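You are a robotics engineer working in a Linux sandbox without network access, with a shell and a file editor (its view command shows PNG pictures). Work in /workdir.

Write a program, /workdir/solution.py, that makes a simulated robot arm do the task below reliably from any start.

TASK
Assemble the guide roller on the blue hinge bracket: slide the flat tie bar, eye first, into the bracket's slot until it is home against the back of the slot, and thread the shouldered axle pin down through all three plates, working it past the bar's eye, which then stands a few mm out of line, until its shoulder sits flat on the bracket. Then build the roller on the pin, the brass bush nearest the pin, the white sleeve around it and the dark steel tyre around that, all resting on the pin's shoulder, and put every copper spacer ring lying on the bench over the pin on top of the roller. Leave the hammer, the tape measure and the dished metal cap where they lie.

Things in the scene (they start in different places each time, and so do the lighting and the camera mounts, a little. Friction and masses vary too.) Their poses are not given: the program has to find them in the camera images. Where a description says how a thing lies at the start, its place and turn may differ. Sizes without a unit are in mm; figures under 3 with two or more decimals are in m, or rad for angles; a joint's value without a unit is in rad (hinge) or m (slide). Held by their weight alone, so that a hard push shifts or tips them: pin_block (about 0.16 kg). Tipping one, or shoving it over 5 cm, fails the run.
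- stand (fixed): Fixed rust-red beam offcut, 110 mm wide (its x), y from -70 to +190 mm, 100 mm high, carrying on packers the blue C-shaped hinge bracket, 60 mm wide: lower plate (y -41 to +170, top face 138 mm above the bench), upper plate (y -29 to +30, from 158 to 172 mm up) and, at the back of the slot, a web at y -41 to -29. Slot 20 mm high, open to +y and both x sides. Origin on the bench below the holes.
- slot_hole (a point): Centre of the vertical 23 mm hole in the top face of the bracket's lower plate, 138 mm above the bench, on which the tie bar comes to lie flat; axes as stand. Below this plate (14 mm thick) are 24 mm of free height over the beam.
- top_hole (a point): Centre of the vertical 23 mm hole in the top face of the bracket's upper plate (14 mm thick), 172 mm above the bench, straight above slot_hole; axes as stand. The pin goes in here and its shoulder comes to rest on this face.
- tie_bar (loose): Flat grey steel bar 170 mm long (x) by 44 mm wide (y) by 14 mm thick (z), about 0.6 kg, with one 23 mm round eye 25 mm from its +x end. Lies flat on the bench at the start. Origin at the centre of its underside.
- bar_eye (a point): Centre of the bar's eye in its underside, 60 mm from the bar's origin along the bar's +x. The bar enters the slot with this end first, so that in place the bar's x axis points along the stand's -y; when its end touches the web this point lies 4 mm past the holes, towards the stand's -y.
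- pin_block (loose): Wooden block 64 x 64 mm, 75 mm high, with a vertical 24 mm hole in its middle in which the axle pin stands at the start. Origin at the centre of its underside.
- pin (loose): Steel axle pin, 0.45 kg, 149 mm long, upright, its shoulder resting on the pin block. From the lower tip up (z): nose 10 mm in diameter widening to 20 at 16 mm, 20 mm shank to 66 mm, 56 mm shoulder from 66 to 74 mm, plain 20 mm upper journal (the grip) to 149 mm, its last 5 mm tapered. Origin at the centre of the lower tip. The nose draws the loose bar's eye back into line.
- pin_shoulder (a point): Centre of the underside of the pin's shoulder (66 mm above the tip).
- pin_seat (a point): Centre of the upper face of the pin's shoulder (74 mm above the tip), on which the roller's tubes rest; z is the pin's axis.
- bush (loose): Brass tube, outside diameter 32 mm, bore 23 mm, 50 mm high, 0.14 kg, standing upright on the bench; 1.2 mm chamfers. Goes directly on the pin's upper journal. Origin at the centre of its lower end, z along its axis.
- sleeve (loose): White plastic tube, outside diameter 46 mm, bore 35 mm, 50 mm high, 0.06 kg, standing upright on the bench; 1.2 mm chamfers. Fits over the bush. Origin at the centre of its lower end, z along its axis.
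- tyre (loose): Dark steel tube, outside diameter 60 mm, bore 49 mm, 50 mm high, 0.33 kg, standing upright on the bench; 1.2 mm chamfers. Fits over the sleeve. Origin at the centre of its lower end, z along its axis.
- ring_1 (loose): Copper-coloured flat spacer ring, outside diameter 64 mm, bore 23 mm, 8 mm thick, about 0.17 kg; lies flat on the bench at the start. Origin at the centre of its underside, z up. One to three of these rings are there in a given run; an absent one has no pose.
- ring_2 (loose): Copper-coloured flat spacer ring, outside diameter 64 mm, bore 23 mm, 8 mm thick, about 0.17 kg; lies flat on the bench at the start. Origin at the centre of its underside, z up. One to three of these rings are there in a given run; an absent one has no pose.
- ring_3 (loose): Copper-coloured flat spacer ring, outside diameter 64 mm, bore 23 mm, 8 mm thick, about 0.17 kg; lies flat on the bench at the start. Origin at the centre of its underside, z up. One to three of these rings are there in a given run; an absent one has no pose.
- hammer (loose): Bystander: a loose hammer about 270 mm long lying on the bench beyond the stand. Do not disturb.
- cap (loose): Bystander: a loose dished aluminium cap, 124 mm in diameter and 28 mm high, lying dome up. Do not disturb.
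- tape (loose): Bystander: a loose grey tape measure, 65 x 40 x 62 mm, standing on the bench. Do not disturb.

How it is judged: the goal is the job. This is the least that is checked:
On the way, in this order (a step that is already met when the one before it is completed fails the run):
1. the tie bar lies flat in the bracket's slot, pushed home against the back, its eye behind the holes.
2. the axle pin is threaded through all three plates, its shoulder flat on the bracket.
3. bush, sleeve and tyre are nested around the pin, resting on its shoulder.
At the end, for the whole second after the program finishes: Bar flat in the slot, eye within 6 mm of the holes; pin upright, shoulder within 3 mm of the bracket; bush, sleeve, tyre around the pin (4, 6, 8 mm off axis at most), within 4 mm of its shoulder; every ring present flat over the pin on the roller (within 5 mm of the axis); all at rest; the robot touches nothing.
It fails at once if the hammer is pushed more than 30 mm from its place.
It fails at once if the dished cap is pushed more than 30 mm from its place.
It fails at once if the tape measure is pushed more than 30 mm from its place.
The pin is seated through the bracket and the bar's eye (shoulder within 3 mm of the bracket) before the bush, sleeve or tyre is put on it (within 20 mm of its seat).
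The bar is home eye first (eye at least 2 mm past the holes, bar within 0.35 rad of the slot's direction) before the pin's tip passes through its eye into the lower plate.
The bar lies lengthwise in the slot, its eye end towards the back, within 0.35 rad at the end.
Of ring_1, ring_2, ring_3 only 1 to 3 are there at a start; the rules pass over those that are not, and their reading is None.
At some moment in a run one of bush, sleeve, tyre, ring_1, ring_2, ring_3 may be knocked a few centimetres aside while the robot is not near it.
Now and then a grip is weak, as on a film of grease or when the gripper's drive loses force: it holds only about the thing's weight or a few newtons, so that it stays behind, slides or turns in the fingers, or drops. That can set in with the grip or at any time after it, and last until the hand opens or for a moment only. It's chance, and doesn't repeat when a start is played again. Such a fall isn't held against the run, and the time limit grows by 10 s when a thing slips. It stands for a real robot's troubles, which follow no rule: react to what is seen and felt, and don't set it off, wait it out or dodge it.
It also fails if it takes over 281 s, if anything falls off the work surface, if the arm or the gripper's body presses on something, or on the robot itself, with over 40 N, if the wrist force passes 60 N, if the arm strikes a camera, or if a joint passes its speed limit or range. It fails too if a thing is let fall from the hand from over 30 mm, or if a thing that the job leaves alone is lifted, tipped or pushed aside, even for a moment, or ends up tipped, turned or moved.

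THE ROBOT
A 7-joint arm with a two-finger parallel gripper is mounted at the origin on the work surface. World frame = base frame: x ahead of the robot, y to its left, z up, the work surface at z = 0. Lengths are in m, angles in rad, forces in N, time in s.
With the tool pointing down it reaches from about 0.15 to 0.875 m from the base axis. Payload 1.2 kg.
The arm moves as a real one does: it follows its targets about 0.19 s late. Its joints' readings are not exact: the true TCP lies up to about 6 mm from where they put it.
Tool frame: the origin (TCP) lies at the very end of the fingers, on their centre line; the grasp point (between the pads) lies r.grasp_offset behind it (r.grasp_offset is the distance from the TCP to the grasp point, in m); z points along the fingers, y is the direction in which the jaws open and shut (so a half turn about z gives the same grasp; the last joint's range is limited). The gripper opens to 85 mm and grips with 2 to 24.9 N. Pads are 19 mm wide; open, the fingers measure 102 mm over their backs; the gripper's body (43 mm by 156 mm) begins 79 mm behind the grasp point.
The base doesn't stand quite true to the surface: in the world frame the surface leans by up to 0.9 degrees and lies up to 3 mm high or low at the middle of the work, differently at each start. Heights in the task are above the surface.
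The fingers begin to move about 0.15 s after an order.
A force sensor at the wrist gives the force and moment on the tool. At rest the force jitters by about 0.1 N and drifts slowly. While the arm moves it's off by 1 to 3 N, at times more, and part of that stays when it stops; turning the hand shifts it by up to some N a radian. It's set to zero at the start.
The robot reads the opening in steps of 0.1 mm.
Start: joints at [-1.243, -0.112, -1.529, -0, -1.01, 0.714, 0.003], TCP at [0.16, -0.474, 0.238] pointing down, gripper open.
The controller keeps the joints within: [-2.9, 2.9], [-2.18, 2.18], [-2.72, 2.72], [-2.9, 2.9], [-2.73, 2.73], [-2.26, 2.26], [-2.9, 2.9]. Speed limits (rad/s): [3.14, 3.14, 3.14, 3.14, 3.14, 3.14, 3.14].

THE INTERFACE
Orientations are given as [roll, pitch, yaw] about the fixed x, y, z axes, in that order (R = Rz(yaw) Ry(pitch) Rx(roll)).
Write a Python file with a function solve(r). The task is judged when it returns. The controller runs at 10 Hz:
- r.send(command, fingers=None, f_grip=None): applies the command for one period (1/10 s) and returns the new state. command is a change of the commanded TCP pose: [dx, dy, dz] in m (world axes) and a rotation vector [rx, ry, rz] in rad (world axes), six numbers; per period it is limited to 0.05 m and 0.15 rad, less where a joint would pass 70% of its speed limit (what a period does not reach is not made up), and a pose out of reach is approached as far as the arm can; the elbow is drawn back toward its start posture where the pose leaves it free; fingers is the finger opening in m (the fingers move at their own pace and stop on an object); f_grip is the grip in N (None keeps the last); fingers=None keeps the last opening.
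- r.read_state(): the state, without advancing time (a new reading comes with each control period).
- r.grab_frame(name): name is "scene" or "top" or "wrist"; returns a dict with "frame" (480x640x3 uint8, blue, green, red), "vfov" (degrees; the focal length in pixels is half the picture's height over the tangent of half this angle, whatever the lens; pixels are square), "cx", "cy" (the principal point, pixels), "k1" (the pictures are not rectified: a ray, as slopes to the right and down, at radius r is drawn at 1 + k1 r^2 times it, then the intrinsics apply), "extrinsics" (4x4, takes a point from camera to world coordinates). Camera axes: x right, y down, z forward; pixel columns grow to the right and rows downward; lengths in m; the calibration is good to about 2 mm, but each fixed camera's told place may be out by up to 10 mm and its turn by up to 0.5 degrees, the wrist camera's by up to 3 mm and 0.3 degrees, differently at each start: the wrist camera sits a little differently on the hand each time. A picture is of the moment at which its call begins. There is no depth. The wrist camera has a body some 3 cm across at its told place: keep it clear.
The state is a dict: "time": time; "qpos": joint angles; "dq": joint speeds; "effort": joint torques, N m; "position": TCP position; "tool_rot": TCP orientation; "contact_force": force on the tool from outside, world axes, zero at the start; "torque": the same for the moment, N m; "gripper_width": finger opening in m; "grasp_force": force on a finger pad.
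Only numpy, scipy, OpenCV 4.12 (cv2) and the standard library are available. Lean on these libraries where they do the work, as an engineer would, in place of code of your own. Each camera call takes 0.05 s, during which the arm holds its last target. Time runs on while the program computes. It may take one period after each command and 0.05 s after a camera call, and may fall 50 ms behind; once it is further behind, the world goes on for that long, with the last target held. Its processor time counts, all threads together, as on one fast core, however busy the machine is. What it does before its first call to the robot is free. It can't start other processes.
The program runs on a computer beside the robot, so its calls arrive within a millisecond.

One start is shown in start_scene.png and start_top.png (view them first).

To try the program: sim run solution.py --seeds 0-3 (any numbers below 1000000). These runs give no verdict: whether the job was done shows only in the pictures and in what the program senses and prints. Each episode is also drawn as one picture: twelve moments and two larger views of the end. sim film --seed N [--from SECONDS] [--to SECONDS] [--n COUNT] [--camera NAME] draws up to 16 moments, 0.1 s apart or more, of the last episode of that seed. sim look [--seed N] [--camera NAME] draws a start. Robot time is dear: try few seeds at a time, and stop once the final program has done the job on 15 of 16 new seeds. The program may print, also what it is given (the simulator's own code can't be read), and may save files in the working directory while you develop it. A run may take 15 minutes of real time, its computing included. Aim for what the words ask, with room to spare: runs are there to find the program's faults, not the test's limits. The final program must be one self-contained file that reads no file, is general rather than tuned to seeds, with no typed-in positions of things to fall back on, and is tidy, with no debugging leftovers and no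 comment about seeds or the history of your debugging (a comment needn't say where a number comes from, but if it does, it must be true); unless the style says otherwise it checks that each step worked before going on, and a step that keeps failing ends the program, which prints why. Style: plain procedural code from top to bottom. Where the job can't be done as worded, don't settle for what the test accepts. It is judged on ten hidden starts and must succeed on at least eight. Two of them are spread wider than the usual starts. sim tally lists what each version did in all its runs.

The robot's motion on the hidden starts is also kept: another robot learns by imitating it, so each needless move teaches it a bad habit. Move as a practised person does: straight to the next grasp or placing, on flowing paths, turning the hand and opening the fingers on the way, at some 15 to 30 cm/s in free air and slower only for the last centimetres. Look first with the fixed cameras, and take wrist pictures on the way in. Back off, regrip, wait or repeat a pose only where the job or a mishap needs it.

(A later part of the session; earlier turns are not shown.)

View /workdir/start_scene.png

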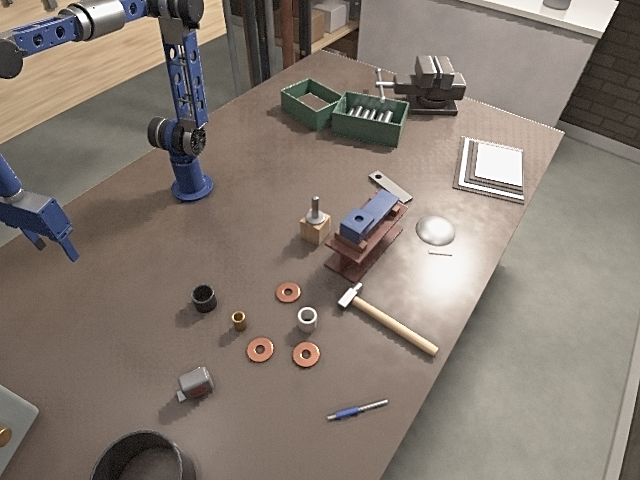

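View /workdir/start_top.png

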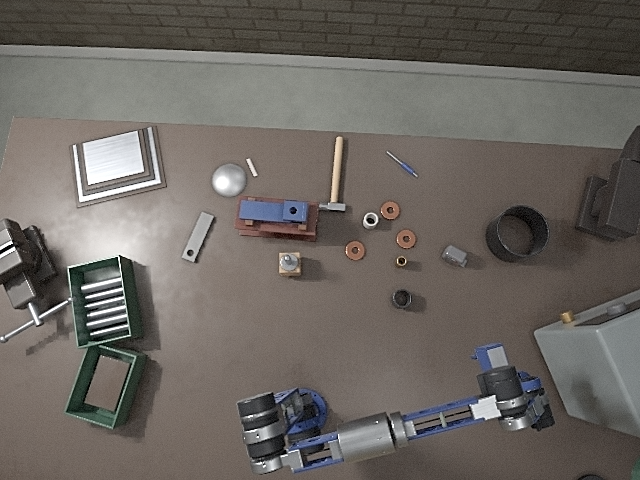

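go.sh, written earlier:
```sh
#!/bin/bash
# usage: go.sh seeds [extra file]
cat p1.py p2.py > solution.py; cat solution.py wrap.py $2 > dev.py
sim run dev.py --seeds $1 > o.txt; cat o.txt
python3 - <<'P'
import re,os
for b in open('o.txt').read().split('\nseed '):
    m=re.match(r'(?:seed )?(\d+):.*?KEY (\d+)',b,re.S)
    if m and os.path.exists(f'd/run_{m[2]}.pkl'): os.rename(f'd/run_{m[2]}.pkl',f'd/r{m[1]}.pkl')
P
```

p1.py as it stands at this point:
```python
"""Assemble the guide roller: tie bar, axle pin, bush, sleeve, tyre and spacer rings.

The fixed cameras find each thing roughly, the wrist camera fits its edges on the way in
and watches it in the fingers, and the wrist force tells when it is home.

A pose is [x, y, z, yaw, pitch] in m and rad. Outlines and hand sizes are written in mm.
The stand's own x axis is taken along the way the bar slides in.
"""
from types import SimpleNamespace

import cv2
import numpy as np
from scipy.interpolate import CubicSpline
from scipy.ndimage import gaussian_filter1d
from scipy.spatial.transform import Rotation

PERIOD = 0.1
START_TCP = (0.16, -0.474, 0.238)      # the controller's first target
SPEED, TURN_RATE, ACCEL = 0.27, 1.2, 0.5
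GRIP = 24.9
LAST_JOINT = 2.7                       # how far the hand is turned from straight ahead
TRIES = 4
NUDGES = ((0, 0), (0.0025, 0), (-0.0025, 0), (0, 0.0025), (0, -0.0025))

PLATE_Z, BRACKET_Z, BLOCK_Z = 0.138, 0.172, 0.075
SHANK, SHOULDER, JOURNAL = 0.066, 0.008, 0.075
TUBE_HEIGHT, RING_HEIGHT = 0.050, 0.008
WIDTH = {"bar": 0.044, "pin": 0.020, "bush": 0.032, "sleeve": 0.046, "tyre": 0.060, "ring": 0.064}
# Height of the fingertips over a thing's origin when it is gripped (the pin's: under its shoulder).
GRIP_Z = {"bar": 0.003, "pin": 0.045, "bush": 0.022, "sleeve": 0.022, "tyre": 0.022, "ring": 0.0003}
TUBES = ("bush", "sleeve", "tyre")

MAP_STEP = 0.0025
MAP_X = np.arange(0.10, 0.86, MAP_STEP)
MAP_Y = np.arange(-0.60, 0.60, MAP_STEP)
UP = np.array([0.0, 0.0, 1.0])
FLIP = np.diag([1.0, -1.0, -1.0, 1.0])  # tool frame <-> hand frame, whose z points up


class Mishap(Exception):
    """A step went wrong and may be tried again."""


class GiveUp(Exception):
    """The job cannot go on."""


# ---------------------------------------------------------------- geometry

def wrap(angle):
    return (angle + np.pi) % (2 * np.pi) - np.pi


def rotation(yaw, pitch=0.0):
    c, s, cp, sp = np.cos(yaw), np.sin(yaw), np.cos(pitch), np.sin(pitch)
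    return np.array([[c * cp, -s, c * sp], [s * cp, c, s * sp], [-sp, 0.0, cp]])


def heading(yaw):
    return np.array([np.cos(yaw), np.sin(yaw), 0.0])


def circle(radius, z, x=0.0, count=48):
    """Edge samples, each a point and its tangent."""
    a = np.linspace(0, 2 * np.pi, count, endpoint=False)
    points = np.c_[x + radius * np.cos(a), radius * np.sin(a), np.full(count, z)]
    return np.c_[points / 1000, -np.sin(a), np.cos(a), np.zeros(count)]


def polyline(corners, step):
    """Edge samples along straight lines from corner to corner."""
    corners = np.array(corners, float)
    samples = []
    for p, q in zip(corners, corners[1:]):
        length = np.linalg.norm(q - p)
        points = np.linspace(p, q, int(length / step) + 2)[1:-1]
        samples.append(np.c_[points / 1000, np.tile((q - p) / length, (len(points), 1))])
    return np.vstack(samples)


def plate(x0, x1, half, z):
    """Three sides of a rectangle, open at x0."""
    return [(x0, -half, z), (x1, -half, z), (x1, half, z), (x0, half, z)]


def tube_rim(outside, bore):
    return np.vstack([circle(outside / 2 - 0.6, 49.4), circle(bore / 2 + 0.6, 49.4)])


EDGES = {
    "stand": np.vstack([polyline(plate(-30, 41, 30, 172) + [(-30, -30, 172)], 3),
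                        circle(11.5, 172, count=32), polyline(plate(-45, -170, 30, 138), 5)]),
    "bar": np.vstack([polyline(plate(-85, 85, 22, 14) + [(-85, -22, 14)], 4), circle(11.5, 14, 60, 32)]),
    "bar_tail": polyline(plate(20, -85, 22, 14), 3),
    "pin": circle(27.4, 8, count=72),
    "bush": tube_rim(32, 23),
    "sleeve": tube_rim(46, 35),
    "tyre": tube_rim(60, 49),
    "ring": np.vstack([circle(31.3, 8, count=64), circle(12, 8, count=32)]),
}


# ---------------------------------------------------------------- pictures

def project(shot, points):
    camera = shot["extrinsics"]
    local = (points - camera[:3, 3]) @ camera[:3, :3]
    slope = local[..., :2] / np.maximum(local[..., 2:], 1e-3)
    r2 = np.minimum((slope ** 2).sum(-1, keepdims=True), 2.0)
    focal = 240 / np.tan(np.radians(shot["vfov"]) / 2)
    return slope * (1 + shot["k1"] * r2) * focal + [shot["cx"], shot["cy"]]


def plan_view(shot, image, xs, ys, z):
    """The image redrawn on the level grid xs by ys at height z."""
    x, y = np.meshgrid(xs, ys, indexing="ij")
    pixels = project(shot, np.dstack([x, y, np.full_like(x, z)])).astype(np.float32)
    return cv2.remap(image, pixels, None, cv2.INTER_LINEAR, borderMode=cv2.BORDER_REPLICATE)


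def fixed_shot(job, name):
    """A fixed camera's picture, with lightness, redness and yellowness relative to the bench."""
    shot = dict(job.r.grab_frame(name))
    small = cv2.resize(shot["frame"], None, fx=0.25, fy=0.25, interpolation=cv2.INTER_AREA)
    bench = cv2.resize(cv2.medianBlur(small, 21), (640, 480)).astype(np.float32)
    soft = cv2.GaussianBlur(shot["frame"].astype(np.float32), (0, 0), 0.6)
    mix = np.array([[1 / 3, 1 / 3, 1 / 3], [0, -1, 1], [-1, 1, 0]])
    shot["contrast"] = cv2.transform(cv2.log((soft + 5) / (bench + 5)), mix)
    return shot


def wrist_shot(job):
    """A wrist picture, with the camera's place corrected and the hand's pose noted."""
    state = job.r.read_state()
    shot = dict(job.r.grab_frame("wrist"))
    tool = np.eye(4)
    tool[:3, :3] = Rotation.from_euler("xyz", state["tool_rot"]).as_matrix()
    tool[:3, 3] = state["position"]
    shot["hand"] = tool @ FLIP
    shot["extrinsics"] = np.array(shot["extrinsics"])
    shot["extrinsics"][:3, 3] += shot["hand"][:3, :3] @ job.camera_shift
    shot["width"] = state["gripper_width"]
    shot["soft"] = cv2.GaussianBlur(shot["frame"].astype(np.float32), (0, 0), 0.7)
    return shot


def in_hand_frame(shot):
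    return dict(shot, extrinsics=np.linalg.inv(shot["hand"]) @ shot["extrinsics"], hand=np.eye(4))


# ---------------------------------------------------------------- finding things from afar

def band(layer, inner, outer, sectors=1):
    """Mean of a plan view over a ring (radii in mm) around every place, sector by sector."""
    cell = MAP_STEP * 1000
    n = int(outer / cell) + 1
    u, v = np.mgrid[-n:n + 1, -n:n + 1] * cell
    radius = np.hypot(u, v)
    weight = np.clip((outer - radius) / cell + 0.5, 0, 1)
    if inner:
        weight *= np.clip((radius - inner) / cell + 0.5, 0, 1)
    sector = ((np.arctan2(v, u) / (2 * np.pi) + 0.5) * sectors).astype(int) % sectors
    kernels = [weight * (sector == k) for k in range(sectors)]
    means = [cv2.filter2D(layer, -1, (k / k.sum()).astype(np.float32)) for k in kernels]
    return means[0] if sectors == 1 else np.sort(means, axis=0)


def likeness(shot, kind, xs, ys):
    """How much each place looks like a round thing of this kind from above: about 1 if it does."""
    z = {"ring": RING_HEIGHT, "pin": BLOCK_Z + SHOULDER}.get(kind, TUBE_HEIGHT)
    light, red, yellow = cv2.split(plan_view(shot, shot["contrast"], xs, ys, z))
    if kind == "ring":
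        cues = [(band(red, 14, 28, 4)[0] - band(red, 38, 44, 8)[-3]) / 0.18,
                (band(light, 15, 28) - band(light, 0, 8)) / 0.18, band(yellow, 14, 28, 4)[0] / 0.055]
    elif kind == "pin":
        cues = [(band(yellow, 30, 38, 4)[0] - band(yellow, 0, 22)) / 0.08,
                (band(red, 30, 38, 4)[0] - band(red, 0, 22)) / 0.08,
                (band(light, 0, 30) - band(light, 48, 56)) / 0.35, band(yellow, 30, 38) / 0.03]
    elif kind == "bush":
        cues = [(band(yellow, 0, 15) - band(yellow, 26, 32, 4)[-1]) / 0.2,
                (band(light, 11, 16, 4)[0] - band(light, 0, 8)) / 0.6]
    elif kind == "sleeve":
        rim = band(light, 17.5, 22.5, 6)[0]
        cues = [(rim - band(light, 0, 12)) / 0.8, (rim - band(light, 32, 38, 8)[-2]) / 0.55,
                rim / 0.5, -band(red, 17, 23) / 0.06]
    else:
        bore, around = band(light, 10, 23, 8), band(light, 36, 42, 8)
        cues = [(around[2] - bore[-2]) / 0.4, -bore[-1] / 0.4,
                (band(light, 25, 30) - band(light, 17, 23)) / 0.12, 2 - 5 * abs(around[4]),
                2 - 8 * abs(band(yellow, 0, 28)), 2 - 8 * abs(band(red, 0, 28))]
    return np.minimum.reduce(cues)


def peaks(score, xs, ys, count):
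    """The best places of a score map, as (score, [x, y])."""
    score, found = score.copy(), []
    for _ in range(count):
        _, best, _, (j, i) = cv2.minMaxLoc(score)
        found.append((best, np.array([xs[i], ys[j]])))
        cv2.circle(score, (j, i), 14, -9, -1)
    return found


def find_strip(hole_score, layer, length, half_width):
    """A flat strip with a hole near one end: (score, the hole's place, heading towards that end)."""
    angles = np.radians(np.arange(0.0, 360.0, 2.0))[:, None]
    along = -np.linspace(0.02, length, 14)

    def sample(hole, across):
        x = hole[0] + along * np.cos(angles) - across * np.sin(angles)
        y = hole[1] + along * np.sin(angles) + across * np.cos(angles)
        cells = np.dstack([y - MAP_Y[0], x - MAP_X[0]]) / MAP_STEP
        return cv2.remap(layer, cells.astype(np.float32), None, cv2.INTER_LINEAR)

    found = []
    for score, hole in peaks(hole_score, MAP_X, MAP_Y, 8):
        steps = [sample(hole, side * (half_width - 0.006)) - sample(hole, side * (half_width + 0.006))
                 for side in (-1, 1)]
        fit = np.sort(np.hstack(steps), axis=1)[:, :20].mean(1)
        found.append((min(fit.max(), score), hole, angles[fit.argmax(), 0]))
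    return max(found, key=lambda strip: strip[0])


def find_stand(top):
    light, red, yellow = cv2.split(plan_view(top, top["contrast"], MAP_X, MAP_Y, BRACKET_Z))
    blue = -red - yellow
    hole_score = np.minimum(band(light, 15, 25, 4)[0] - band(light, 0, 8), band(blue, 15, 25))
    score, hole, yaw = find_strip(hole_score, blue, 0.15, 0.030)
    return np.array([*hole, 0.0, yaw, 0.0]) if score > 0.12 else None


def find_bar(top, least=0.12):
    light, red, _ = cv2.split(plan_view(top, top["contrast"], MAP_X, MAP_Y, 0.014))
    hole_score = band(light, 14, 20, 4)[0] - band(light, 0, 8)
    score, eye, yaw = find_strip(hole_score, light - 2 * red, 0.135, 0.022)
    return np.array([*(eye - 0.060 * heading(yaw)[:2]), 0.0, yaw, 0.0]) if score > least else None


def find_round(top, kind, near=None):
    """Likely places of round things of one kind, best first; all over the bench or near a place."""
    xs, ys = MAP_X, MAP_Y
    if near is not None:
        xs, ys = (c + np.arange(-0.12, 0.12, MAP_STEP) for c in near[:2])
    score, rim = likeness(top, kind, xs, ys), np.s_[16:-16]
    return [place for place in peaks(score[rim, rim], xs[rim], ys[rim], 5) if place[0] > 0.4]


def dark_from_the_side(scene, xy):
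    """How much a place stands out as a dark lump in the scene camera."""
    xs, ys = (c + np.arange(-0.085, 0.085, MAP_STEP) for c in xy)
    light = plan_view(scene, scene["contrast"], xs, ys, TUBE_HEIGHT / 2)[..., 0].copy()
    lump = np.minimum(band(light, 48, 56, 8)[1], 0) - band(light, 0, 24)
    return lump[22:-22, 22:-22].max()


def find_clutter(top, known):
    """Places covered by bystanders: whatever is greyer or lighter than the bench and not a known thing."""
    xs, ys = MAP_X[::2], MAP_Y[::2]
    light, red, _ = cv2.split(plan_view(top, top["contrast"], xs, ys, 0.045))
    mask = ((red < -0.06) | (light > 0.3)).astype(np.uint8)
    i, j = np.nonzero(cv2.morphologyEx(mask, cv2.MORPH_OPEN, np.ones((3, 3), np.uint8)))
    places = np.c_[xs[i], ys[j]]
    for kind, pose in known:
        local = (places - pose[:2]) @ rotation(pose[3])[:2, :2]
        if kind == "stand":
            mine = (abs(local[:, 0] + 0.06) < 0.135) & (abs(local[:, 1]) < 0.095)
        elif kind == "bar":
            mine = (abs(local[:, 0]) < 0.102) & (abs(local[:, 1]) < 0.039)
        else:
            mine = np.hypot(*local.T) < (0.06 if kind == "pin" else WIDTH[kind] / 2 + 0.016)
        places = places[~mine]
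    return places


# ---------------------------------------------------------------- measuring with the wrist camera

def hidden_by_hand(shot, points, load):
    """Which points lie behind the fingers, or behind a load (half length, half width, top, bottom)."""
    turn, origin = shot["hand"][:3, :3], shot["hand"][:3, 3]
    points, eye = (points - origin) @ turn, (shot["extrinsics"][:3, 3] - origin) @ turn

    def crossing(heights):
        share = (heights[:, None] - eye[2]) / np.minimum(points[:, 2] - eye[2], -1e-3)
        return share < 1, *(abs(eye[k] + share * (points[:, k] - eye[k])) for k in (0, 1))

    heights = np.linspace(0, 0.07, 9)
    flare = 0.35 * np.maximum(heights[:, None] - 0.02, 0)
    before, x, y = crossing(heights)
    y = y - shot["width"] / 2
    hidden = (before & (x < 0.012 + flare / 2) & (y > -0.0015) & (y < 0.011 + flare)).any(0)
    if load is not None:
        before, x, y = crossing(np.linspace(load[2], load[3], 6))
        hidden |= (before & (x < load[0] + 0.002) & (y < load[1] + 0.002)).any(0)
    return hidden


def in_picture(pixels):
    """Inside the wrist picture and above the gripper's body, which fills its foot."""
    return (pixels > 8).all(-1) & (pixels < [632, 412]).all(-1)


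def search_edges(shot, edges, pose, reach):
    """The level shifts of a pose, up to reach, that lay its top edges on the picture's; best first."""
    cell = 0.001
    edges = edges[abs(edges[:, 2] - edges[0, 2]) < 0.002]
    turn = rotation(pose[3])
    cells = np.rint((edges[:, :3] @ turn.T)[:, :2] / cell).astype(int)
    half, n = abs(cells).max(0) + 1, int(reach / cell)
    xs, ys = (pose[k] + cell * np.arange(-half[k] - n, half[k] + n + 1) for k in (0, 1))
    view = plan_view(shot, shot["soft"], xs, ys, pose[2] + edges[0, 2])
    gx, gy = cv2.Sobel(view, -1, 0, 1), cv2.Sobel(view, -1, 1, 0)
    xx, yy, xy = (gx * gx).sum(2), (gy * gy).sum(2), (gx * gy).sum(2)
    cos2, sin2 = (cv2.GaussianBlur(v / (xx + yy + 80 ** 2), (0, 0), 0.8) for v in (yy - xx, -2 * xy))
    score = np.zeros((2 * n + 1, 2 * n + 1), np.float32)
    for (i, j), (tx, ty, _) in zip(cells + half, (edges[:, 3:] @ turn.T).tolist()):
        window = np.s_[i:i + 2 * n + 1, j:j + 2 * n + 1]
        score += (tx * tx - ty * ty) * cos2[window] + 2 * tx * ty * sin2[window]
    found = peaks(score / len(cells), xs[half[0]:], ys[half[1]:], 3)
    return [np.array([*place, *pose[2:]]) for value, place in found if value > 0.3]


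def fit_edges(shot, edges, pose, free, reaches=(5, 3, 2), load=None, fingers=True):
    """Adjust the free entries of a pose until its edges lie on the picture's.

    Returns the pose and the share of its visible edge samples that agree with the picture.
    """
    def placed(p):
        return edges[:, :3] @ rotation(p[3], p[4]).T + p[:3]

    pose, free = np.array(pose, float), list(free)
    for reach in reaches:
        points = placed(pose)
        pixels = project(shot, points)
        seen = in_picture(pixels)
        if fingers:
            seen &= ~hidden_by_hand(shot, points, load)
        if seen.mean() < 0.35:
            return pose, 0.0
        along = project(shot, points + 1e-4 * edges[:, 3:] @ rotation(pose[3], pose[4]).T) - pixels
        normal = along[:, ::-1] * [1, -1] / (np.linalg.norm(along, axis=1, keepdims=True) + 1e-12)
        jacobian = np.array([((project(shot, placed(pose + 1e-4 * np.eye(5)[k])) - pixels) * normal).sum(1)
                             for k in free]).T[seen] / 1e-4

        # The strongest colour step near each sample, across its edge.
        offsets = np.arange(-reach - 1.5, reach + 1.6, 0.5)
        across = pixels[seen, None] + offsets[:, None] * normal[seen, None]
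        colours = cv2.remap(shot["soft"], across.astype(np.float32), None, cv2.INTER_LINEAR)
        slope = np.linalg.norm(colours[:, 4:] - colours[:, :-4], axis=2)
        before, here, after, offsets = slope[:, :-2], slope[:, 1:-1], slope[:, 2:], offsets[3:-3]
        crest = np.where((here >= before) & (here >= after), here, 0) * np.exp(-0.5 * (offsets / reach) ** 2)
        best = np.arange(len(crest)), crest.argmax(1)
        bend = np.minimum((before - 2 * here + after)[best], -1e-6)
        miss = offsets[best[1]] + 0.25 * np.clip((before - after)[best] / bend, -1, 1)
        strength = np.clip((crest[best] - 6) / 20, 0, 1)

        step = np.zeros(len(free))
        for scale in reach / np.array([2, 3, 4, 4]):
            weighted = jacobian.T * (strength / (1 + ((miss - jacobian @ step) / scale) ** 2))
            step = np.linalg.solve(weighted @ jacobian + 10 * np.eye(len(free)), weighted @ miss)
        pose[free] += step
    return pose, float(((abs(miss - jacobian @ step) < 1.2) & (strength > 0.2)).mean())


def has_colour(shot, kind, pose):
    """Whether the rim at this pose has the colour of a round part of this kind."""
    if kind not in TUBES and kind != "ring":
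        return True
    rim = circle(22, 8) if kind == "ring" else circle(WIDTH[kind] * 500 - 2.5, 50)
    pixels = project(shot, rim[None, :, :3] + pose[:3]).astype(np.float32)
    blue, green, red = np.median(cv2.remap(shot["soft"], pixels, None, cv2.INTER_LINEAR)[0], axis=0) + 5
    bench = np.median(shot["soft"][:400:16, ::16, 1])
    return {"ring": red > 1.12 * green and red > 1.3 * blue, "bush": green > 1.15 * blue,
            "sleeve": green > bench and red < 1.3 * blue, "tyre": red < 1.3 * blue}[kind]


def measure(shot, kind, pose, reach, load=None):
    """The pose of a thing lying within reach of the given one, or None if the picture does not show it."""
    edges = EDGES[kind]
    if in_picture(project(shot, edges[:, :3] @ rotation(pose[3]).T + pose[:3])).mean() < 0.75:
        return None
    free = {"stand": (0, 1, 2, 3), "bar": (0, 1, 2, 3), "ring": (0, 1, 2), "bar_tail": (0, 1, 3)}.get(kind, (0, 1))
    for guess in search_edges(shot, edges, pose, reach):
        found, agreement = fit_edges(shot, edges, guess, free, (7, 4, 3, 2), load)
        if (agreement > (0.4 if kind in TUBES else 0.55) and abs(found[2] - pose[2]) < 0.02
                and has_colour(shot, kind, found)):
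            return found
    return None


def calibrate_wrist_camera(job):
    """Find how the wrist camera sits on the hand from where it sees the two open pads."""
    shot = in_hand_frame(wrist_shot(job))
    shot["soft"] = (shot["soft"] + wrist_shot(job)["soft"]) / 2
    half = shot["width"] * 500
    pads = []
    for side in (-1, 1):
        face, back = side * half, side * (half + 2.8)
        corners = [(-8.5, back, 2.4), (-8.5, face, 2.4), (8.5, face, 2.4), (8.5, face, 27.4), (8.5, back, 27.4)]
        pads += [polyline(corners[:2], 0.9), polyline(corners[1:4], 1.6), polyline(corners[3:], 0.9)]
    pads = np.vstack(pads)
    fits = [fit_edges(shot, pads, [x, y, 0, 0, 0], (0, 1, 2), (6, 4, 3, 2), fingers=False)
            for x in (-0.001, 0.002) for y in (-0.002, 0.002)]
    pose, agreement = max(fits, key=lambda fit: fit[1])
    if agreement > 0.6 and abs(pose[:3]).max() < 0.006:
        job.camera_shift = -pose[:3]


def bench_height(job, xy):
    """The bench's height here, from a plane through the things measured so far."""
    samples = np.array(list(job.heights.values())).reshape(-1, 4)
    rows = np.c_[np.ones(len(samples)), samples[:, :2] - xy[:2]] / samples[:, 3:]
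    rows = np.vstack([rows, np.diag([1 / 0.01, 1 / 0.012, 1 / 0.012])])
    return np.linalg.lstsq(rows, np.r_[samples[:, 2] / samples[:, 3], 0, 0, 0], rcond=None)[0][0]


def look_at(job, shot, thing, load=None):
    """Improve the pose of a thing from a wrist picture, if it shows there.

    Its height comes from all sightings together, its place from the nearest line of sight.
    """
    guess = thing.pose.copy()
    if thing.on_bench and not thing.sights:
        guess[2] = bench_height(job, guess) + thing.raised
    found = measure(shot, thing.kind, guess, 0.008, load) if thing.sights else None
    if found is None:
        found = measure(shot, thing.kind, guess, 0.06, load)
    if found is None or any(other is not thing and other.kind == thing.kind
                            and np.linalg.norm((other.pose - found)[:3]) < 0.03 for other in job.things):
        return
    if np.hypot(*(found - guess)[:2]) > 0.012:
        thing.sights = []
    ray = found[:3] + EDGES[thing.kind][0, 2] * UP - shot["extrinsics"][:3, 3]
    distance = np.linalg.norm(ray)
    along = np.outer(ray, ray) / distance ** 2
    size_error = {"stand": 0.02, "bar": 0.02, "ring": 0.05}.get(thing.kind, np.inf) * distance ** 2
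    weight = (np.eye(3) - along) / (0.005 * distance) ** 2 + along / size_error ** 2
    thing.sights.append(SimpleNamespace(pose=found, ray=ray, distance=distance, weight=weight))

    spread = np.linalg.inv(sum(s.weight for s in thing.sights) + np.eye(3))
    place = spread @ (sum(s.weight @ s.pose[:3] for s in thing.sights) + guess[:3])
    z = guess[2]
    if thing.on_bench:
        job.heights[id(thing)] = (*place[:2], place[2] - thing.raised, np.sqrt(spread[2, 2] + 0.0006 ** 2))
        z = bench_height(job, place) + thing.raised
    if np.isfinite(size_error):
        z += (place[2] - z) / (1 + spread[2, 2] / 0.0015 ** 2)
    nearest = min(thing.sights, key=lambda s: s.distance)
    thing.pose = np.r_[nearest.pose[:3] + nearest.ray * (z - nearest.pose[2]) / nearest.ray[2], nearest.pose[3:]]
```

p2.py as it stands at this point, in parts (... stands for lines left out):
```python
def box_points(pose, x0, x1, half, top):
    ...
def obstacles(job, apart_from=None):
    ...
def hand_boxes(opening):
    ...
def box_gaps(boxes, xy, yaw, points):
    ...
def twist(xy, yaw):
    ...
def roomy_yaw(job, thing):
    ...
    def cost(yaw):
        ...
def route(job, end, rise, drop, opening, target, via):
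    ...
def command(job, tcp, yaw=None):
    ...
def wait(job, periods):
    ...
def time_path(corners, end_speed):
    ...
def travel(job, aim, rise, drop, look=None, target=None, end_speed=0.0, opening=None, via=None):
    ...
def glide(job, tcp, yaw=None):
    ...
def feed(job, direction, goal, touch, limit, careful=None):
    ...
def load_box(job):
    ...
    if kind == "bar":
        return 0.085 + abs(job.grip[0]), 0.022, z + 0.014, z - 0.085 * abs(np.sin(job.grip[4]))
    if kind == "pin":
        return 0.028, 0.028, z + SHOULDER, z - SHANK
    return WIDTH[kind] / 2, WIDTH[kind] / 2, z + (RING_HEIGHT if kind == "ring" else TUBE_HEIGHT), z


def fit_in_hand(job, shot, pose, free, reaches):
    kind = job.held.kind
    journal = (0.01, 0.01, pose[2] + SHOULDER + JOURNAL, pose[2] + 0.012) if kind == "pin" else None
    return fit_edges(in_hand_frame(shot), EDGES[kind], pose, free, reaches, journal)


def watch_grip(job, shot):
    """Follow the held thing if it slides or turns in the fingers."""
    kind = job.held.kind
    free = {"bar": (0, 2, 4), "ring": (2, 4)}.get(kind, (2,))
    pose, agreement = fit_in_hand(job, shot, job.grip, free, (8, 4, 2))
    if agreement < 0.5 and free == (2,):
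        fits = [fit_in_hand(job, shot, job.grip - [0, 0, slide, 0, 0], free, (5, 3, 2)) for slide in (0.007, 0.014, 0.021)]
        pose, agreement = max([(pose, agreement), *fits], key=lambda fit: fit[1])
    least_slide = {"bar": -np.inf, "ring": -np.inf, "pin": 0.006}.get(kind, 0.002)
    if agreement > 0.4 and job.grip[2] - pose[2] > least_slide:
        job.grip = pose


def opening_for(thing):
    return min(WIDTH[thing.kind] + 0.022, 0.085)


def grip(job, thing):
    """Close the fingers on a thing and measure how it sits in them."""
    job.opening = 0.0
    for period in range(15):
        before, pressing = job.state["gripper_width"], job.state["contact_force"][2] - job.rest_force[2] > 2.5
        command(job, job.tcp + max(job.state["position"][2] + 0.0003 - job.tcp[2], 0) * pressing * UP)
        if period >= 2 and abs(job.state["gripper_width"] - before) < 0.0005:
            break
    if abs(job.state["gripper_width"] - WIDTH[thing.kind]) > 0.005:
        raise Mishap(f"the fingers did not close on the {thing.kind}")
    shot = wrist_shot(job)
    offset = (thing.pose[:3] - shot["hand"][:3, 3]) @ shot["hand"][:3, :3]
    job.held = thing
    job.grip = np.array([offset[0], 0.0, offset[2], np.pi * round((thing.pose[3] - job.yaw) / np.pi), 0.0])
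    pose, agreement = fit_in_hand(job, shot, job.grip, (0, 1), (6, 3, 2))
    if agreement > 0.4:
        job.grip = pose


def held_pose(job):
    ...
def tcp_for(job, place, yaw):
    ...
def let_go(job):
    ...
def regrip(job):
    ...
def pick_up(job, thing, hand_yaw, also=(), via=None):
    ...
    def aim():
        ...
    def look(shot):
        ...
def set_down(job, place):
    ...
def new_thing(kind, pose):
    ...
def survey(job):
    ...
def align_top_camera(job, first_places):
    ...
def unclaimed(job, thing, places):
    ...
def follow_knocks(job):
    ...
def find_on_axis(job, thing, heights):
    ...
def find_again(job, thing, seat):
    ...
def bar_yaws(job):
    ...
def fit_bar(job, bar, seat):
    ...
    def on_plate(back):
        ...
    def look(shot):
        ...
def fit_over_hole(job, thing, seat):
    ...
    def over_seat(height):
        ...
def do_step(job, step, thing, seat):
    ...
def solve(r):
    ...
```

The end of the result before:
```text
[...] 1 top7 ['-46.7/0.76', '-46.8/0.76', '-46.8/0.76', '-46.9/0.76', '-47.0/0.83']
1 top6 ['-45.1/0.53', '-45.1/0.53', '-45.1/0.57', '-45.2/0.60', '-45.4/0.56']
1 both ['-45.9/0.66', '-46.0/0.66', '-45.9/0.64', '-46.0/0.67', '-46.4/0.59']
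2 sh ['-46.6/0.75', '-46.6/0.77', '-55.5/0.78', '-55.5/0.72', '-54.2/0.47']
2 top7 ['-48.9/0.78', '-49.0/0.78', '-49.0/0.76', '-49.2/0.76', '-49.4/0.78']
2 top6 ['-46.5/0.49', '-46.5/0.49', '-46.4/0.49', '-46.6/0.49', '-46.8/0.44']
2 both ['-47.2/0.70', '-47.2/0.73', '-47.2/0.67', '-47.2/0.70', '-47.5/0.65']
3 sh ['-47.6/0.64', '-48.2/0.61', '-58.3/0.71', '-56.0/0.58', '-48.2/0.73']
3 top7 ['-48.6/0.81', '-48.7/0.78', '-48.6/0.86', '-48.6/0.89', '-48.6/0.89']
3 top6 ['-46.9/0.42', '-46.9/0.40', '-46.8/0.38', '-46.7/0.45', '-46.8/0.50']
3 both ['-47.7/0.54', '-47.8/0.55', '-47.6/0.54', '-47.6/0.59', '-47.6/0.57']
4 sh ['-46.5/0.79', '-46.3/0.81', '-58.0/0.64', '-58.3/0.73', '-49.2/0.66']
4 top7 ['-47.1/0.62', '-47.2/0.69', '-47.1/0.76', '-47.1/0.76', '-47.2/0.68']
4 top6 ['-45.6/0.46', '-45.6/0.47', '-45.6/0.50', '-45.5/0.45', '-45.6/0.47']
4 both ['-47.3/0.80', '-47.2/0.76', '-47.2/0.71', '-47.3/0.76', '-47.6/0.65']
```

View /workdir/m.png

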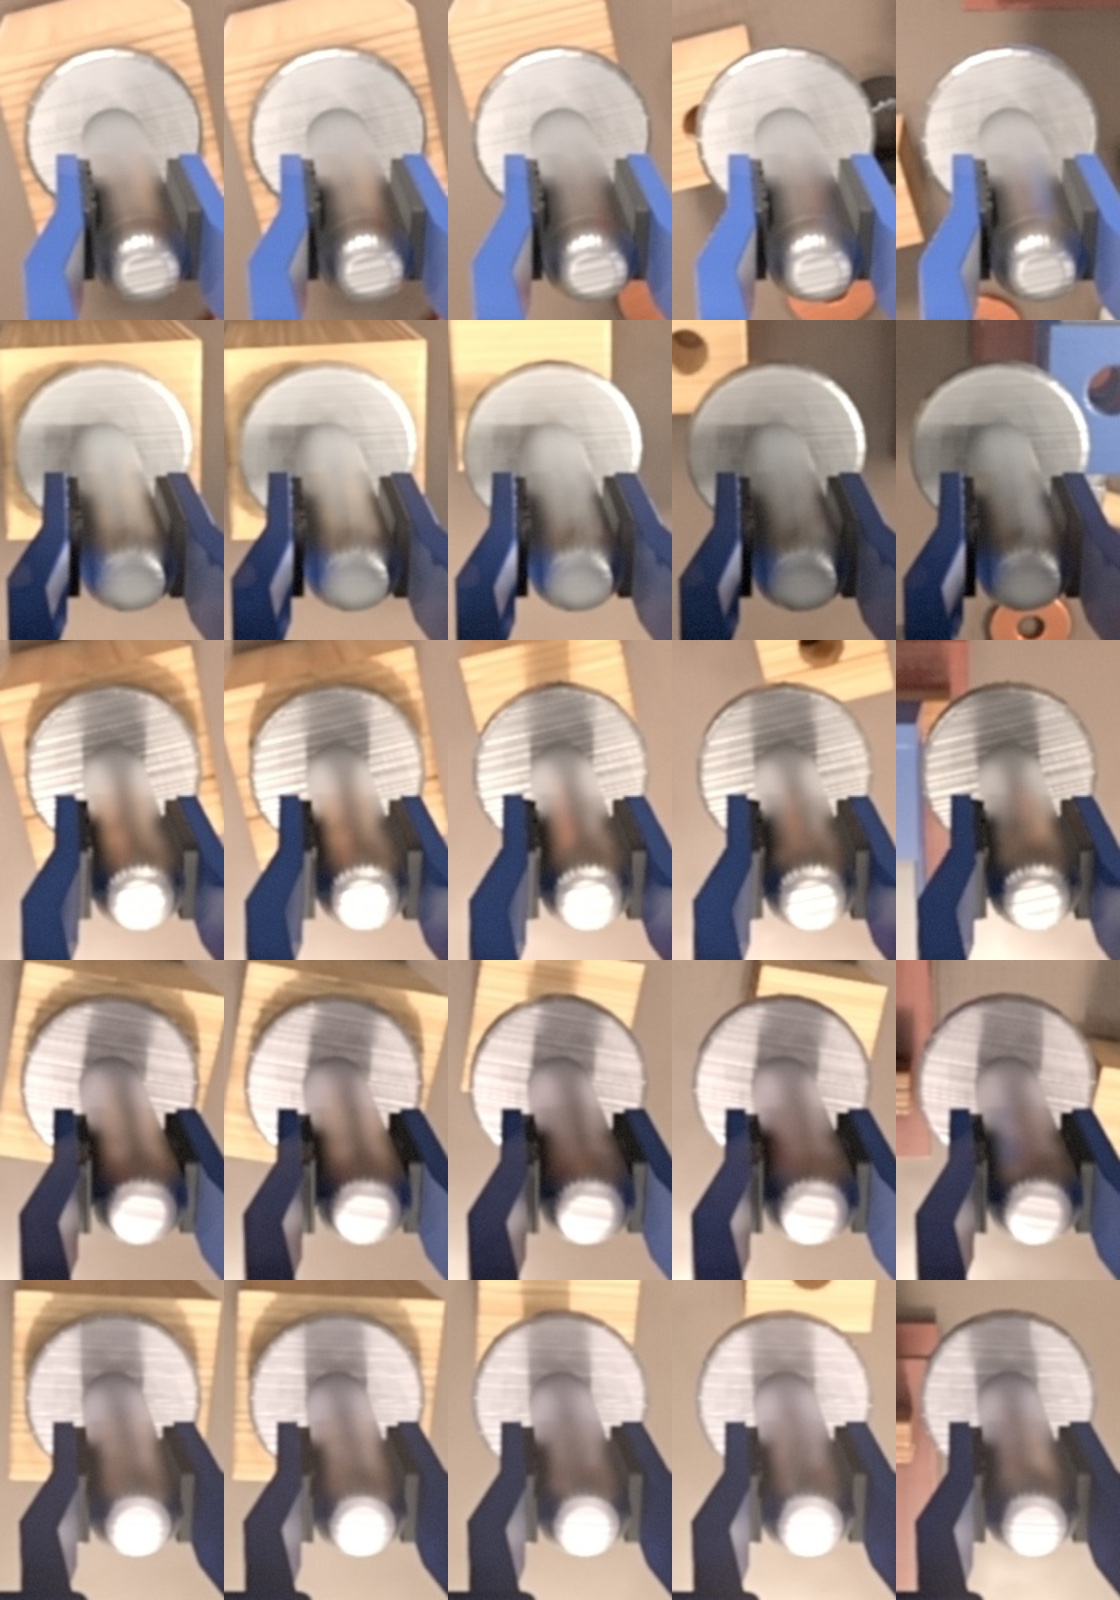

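```bash
cd /workdir; python3 - <<'E'
s=open('p1.py').read()
def rep(a,b):
    global s
    assert a in s,a
    s=s.replace(a,b)
rep('''    "bush": tube_rim''','''    "pin_top": circle(7, 83),
    "bush": tube_rim''')
rep('''    "bar_tail": polyline(plate(20, -85, 22, 14), 3),\n''','')
rep(''', "bar_tail": (0, 1, 3)}''','}')
open('p1.py','w').write(s)
s=open('p2.py').read()
a=s.index('def fit_in_hand');b=s.index('def opening_for')
s=s[:a]+'''def fit_in_hand(job, shot, pose, free, reaches):
    edges = EDGES["pin_top" if job.held is job.pin else job.held.kind]
    return fit_edges(in_hand_frame(shot), edges, pose, free, reaches)


def watch_grip(job, shot):
    """Follow the held thing if it slides or turns in the fingers."""
    free = {"bar": (0, 2, 4), "ring": (2, 4)}.get(job.held.kind, (2,))
    pose, agreement = fit_in_hand(job, shot, job.grip_seen, free, (8, 4, 2))
    if agreement < 0.45 and free == (2,):
        fits = [fit_in_hand(job, shot, job.grip_seen - [0, 0, slide, 0, 0], free, (5, 3, 2))
                for slide in (0.006, 0.012, 0.018)]
        pose, agreement = max([(pose, agreement + 0.1), *fits], key=lambda fit: fit[1])
    if agreement > 0.45 and (free != (2,) or job.grip_seen[2] - pose[2] > 0.002):
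        job.grip, job.grip_seen = job.grip + pose - job.grip_seen, pose


'''+s[b:]
rep('''    if agreement > 0.4:
        job.grip = pose


def held''','''    job.grip_seen = pose if agreement > 0.4 else job.grip
    if thing is not job.pin:
        job.grip = job.grip_seen


def held''')
open('p2.py','w').write(s)
E
time ./go.sh 5-12 | grep -v "drawn"
```

```text
seed 5: ran (66.97 s, 1.02 s of it while the program computed)
  peaks (forces smoothed over 0.04 s; joint_speed as a share of its limit): {'wrist_N': 9.85, 'joint_speed': 0.48}
  printed:
      home -0.001196262702030548 True -0.0007986056246465038
      seat pin 1.3 True [  0.1262 -45.7218] 21.7
      seat bush -0.7 True [  0.4729 -22.8473] 29.7
      seat sleeve -1.4 True [  0.022  -22.9384] 38.7
      seat tyre -0.7 True [  0.0857 -22.8287] 48.5
      seat ring -1.2 True [-0.1448 -0.9033] 56.9
      seat ring -0.8 True [ 0.2019 -0.5355] 64.3
    Assembled, with 2 spacer ring(s).
    KEY 2299921 T 65.5167
seed 6: ran (72.68 s, 1.08 s of it while the program computed)
  peaks (forces smoothed over 0.04 s; joint_speed as a share of its limit): {'wrist_N': 8.94, 'joint_speed': 0.59}
  printed:
      home -0.002525996316834747 True -0.0022725114844064902
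      seat pin 1.2 True [  0.2307 -45.7404] 21.3
      seat bush -0.1 True [ -0.2333 -22.7833] 29.4
      seat sleeve -0.7 True [ -0.3191 -22.7528] 38.4
      seat tyre -0.3 True [ -0.3766 -22.7589] 46.7
      seat ring -0.8 True [-0.2775 -1.8671] 55.5
      seat ring -1.0 True [ 0.1588 -1.9032] 62.6
      seat ring -0.8 True [-0.1528 -1.7273] 70.0
    Assembled, with 3 spacer ring(s).
    KEY 2355622 T 71.1917
seed 7: ran (72.73 s, 0.93 s of it while the program computed)
  peaks (forces smoothed over 0.04 s; joint_speed as a share of its limit): {'wrist_N': 8.51, 'joint_speed': 0.29}
  printed:
      home -0.0032279846498296065 True -0.003075337995429225
      seat pin -0.3 True [  0.135  -45.7005] 21.5
      seat bush -0.5 True [ -0.1217 -22.8234] 31.2
      seat sleeve -0.0 True [ -0.4398 -22.8755] 40.0
      seat tyre -0.1 True [ -0.7511 -22.8411] 50.0
      seat ring 0.6 True [-0.4877  2.2294] 59.5
    59.8 s: the ring is not seen on its seat
    find_again 59.7833
      seat ring -4.5 True [ 0.0865 -3.0457] 68.8
    69.1 s: the ring is not seen on its seat
    find_again 69.0833
    Assembled, with 2 spacer ring(s).
    KEY 1969769 T 71.2833
seed 8: ran (75.71 s, 1.11 s of it while the program computed)
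  peaks (forces smoothed over 0.04 s; joint_speed as a share of its limit): {'wrist_N': 9.08, 'joint_speed': 0.26}
  printed:
      home -0.002128430467241852 True -0.002116535901539514
      seat pin 1.9 True [ -0.1751 -45.7329] 21.1
      seat bush -0.3 True [  0.3984 -22.862 ] 29.3
    29.6 s: the bush is not seen on its seat
    find_again 29.6167
      seat sleeve 1.7 True [  0.0094 -22.7851] 40.5
      seat tyre 0.9 True [  0.6207 -22.7616] 49.8
      seat ring 0.0 True [ 0.4881 -1.1631] 58.2
      seat ring 0.8 True [ 0.3023 -0.5841] 65.7
      seat ring 0.6 True [ 0.229  -0.4838] 73.1
    Assembled, with 3 spacer ring(s).
    KEY 2335917 T 74.2167
seed 9: ran (75.88 s, 1.03 s of it while the program computed)
  peaks (forces smoothed over 0.04 s; joint_speed as a share of its limit): {'wrist_N': 11.01, 'joint_speed': 0.46}
  printed:
      home -0.0017381373337657063 True -0.0017628045097590305
      seat pin 0.7 True [ -0.0653 -45.7782] 20.8
      seat bush 0.6 True [  0.5036 -22.7863] 29.5
      seat sleeve 1.7 True [  0.1261 -22.8711] 39.3
      seat tyre 6.9 True [  0.239  -22.8029] 49.3
      seat ring 1.7 True [ 0.0238 -0.819 ] 57.8
      seat ring 0.8 True [ 0.1046 -1.111 ] 65.8
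      seat ring 0.4 True [ 0.1686 -1.4516] 73.2
    Assembled, with 3 spacer ring(s).
    KEY 2582199 T 74.4
seed 10: ran (70.06 s, 0.91 s of it while the program computed)
  peaks (forces smoothed over 0.04 s; joint_speed as a share of its limit): {'wrist_N': 9.66, 'joint_speed': 0.37}
  printed:
      home -0.0012955558319620718 True -0.001286828513353465
      seat pin -0.5 True [ -0.1948 -45.8159] 20.6
    24.9 s: the bush slipped out of the fingers
    find_again 24.9417
      seat bush 1.1 True [ -0.8991 -22.8322] 32.2
    32.5 s: the bush is not seen on its seat
    find_again 32.4917
      seat sleeve 2.0 True [ -0.4497 -22.9709] 41.6
      seat tyre 0.2 True [ -0.3711 -22.8159] 51.5
      seat ring -0.3 True [-0.1786 -1.157 ] 59.7
      seat ring -0.5 True [-0.1777 -1.5749] 67.3
    Assembled, with 2 spacer ring(s).
    KEY 2378094 T 68.5917
    WEAK [(24.6, 7.0, 31.0), (24.7, 7.0, 31.0), (24.8, 7.0, 30.9), (24.9, 0.0, 11.8)] 4
seed 11: ran (71.97 s, 0.92 s of it while the program computed)
  peaks (forces smoothed over 0.04 s; joint_speed as a share of its limit): {'wrist_N': 8.99, 'joint_speed': 0.32}
  printed:
      home -0.0018382084009010984 True -0.001657956694209192
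      seat pin -0.7 True [ -0.6042 -45.7354] 20.6
      seat bush 0.0 True [ -0.1886 -22.9194] 28.9
      seat sleeve -2.4 True [  0.0854 -22.7421] 38.5
    38.8 s: the sleeve is not seen on its seat
    find_again 38.8
      seat tyre -1.1 True [  0.8204 -22.7089] 48.1
    53.0 s: the ring slipped out of the fingers
    find_again 53.0
      seat ring -4.6 True [ 0.3473 -2.3408] 61.0
      seat ring -3.4 True [-0.2634 -2.3529] 69.2
    Assembled, with 2 spacer ring(s).
    KEY 2260183 T 70.5
    WEAK [(53.0, 0.5, 56.3)] 1
seed 12: ran (77.69 s, 0.99 s of it while the program computed)
  peaks (forces smoothed over 0.04 s; joint_speed as a share of its limit): {'wrist_N': 9.66, 'joint_speed': 0.28}
  printed:
      home -0.0013908501084432003 True -0.001401029780720816
      seat pin 3.0 True [ -0.0332 -45.8468] 21.0
      seat bush -1.3 True [  0.5002 -22.8644] 31.5
      seat sleeve -1.3 True [  0.226  -22.8657] 40.9
      seat tyre 1.6 True [ -0.2335 -22.7169] 50.5
      seat ring 0.6 True [ 0.0007 -0.6446] 60.2
      seat ring 0.8 True [-0.1561 -0.9667] 67.7
      seat ring 0.6 True [-0.1186 -0.6521] 75.1
    Assembled, with 3 spacer ring(s).
    KEY 2171960 T 76.2167
8 run

real	7m51.856s
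user	0m0.044s
sys	0m0.025s
```

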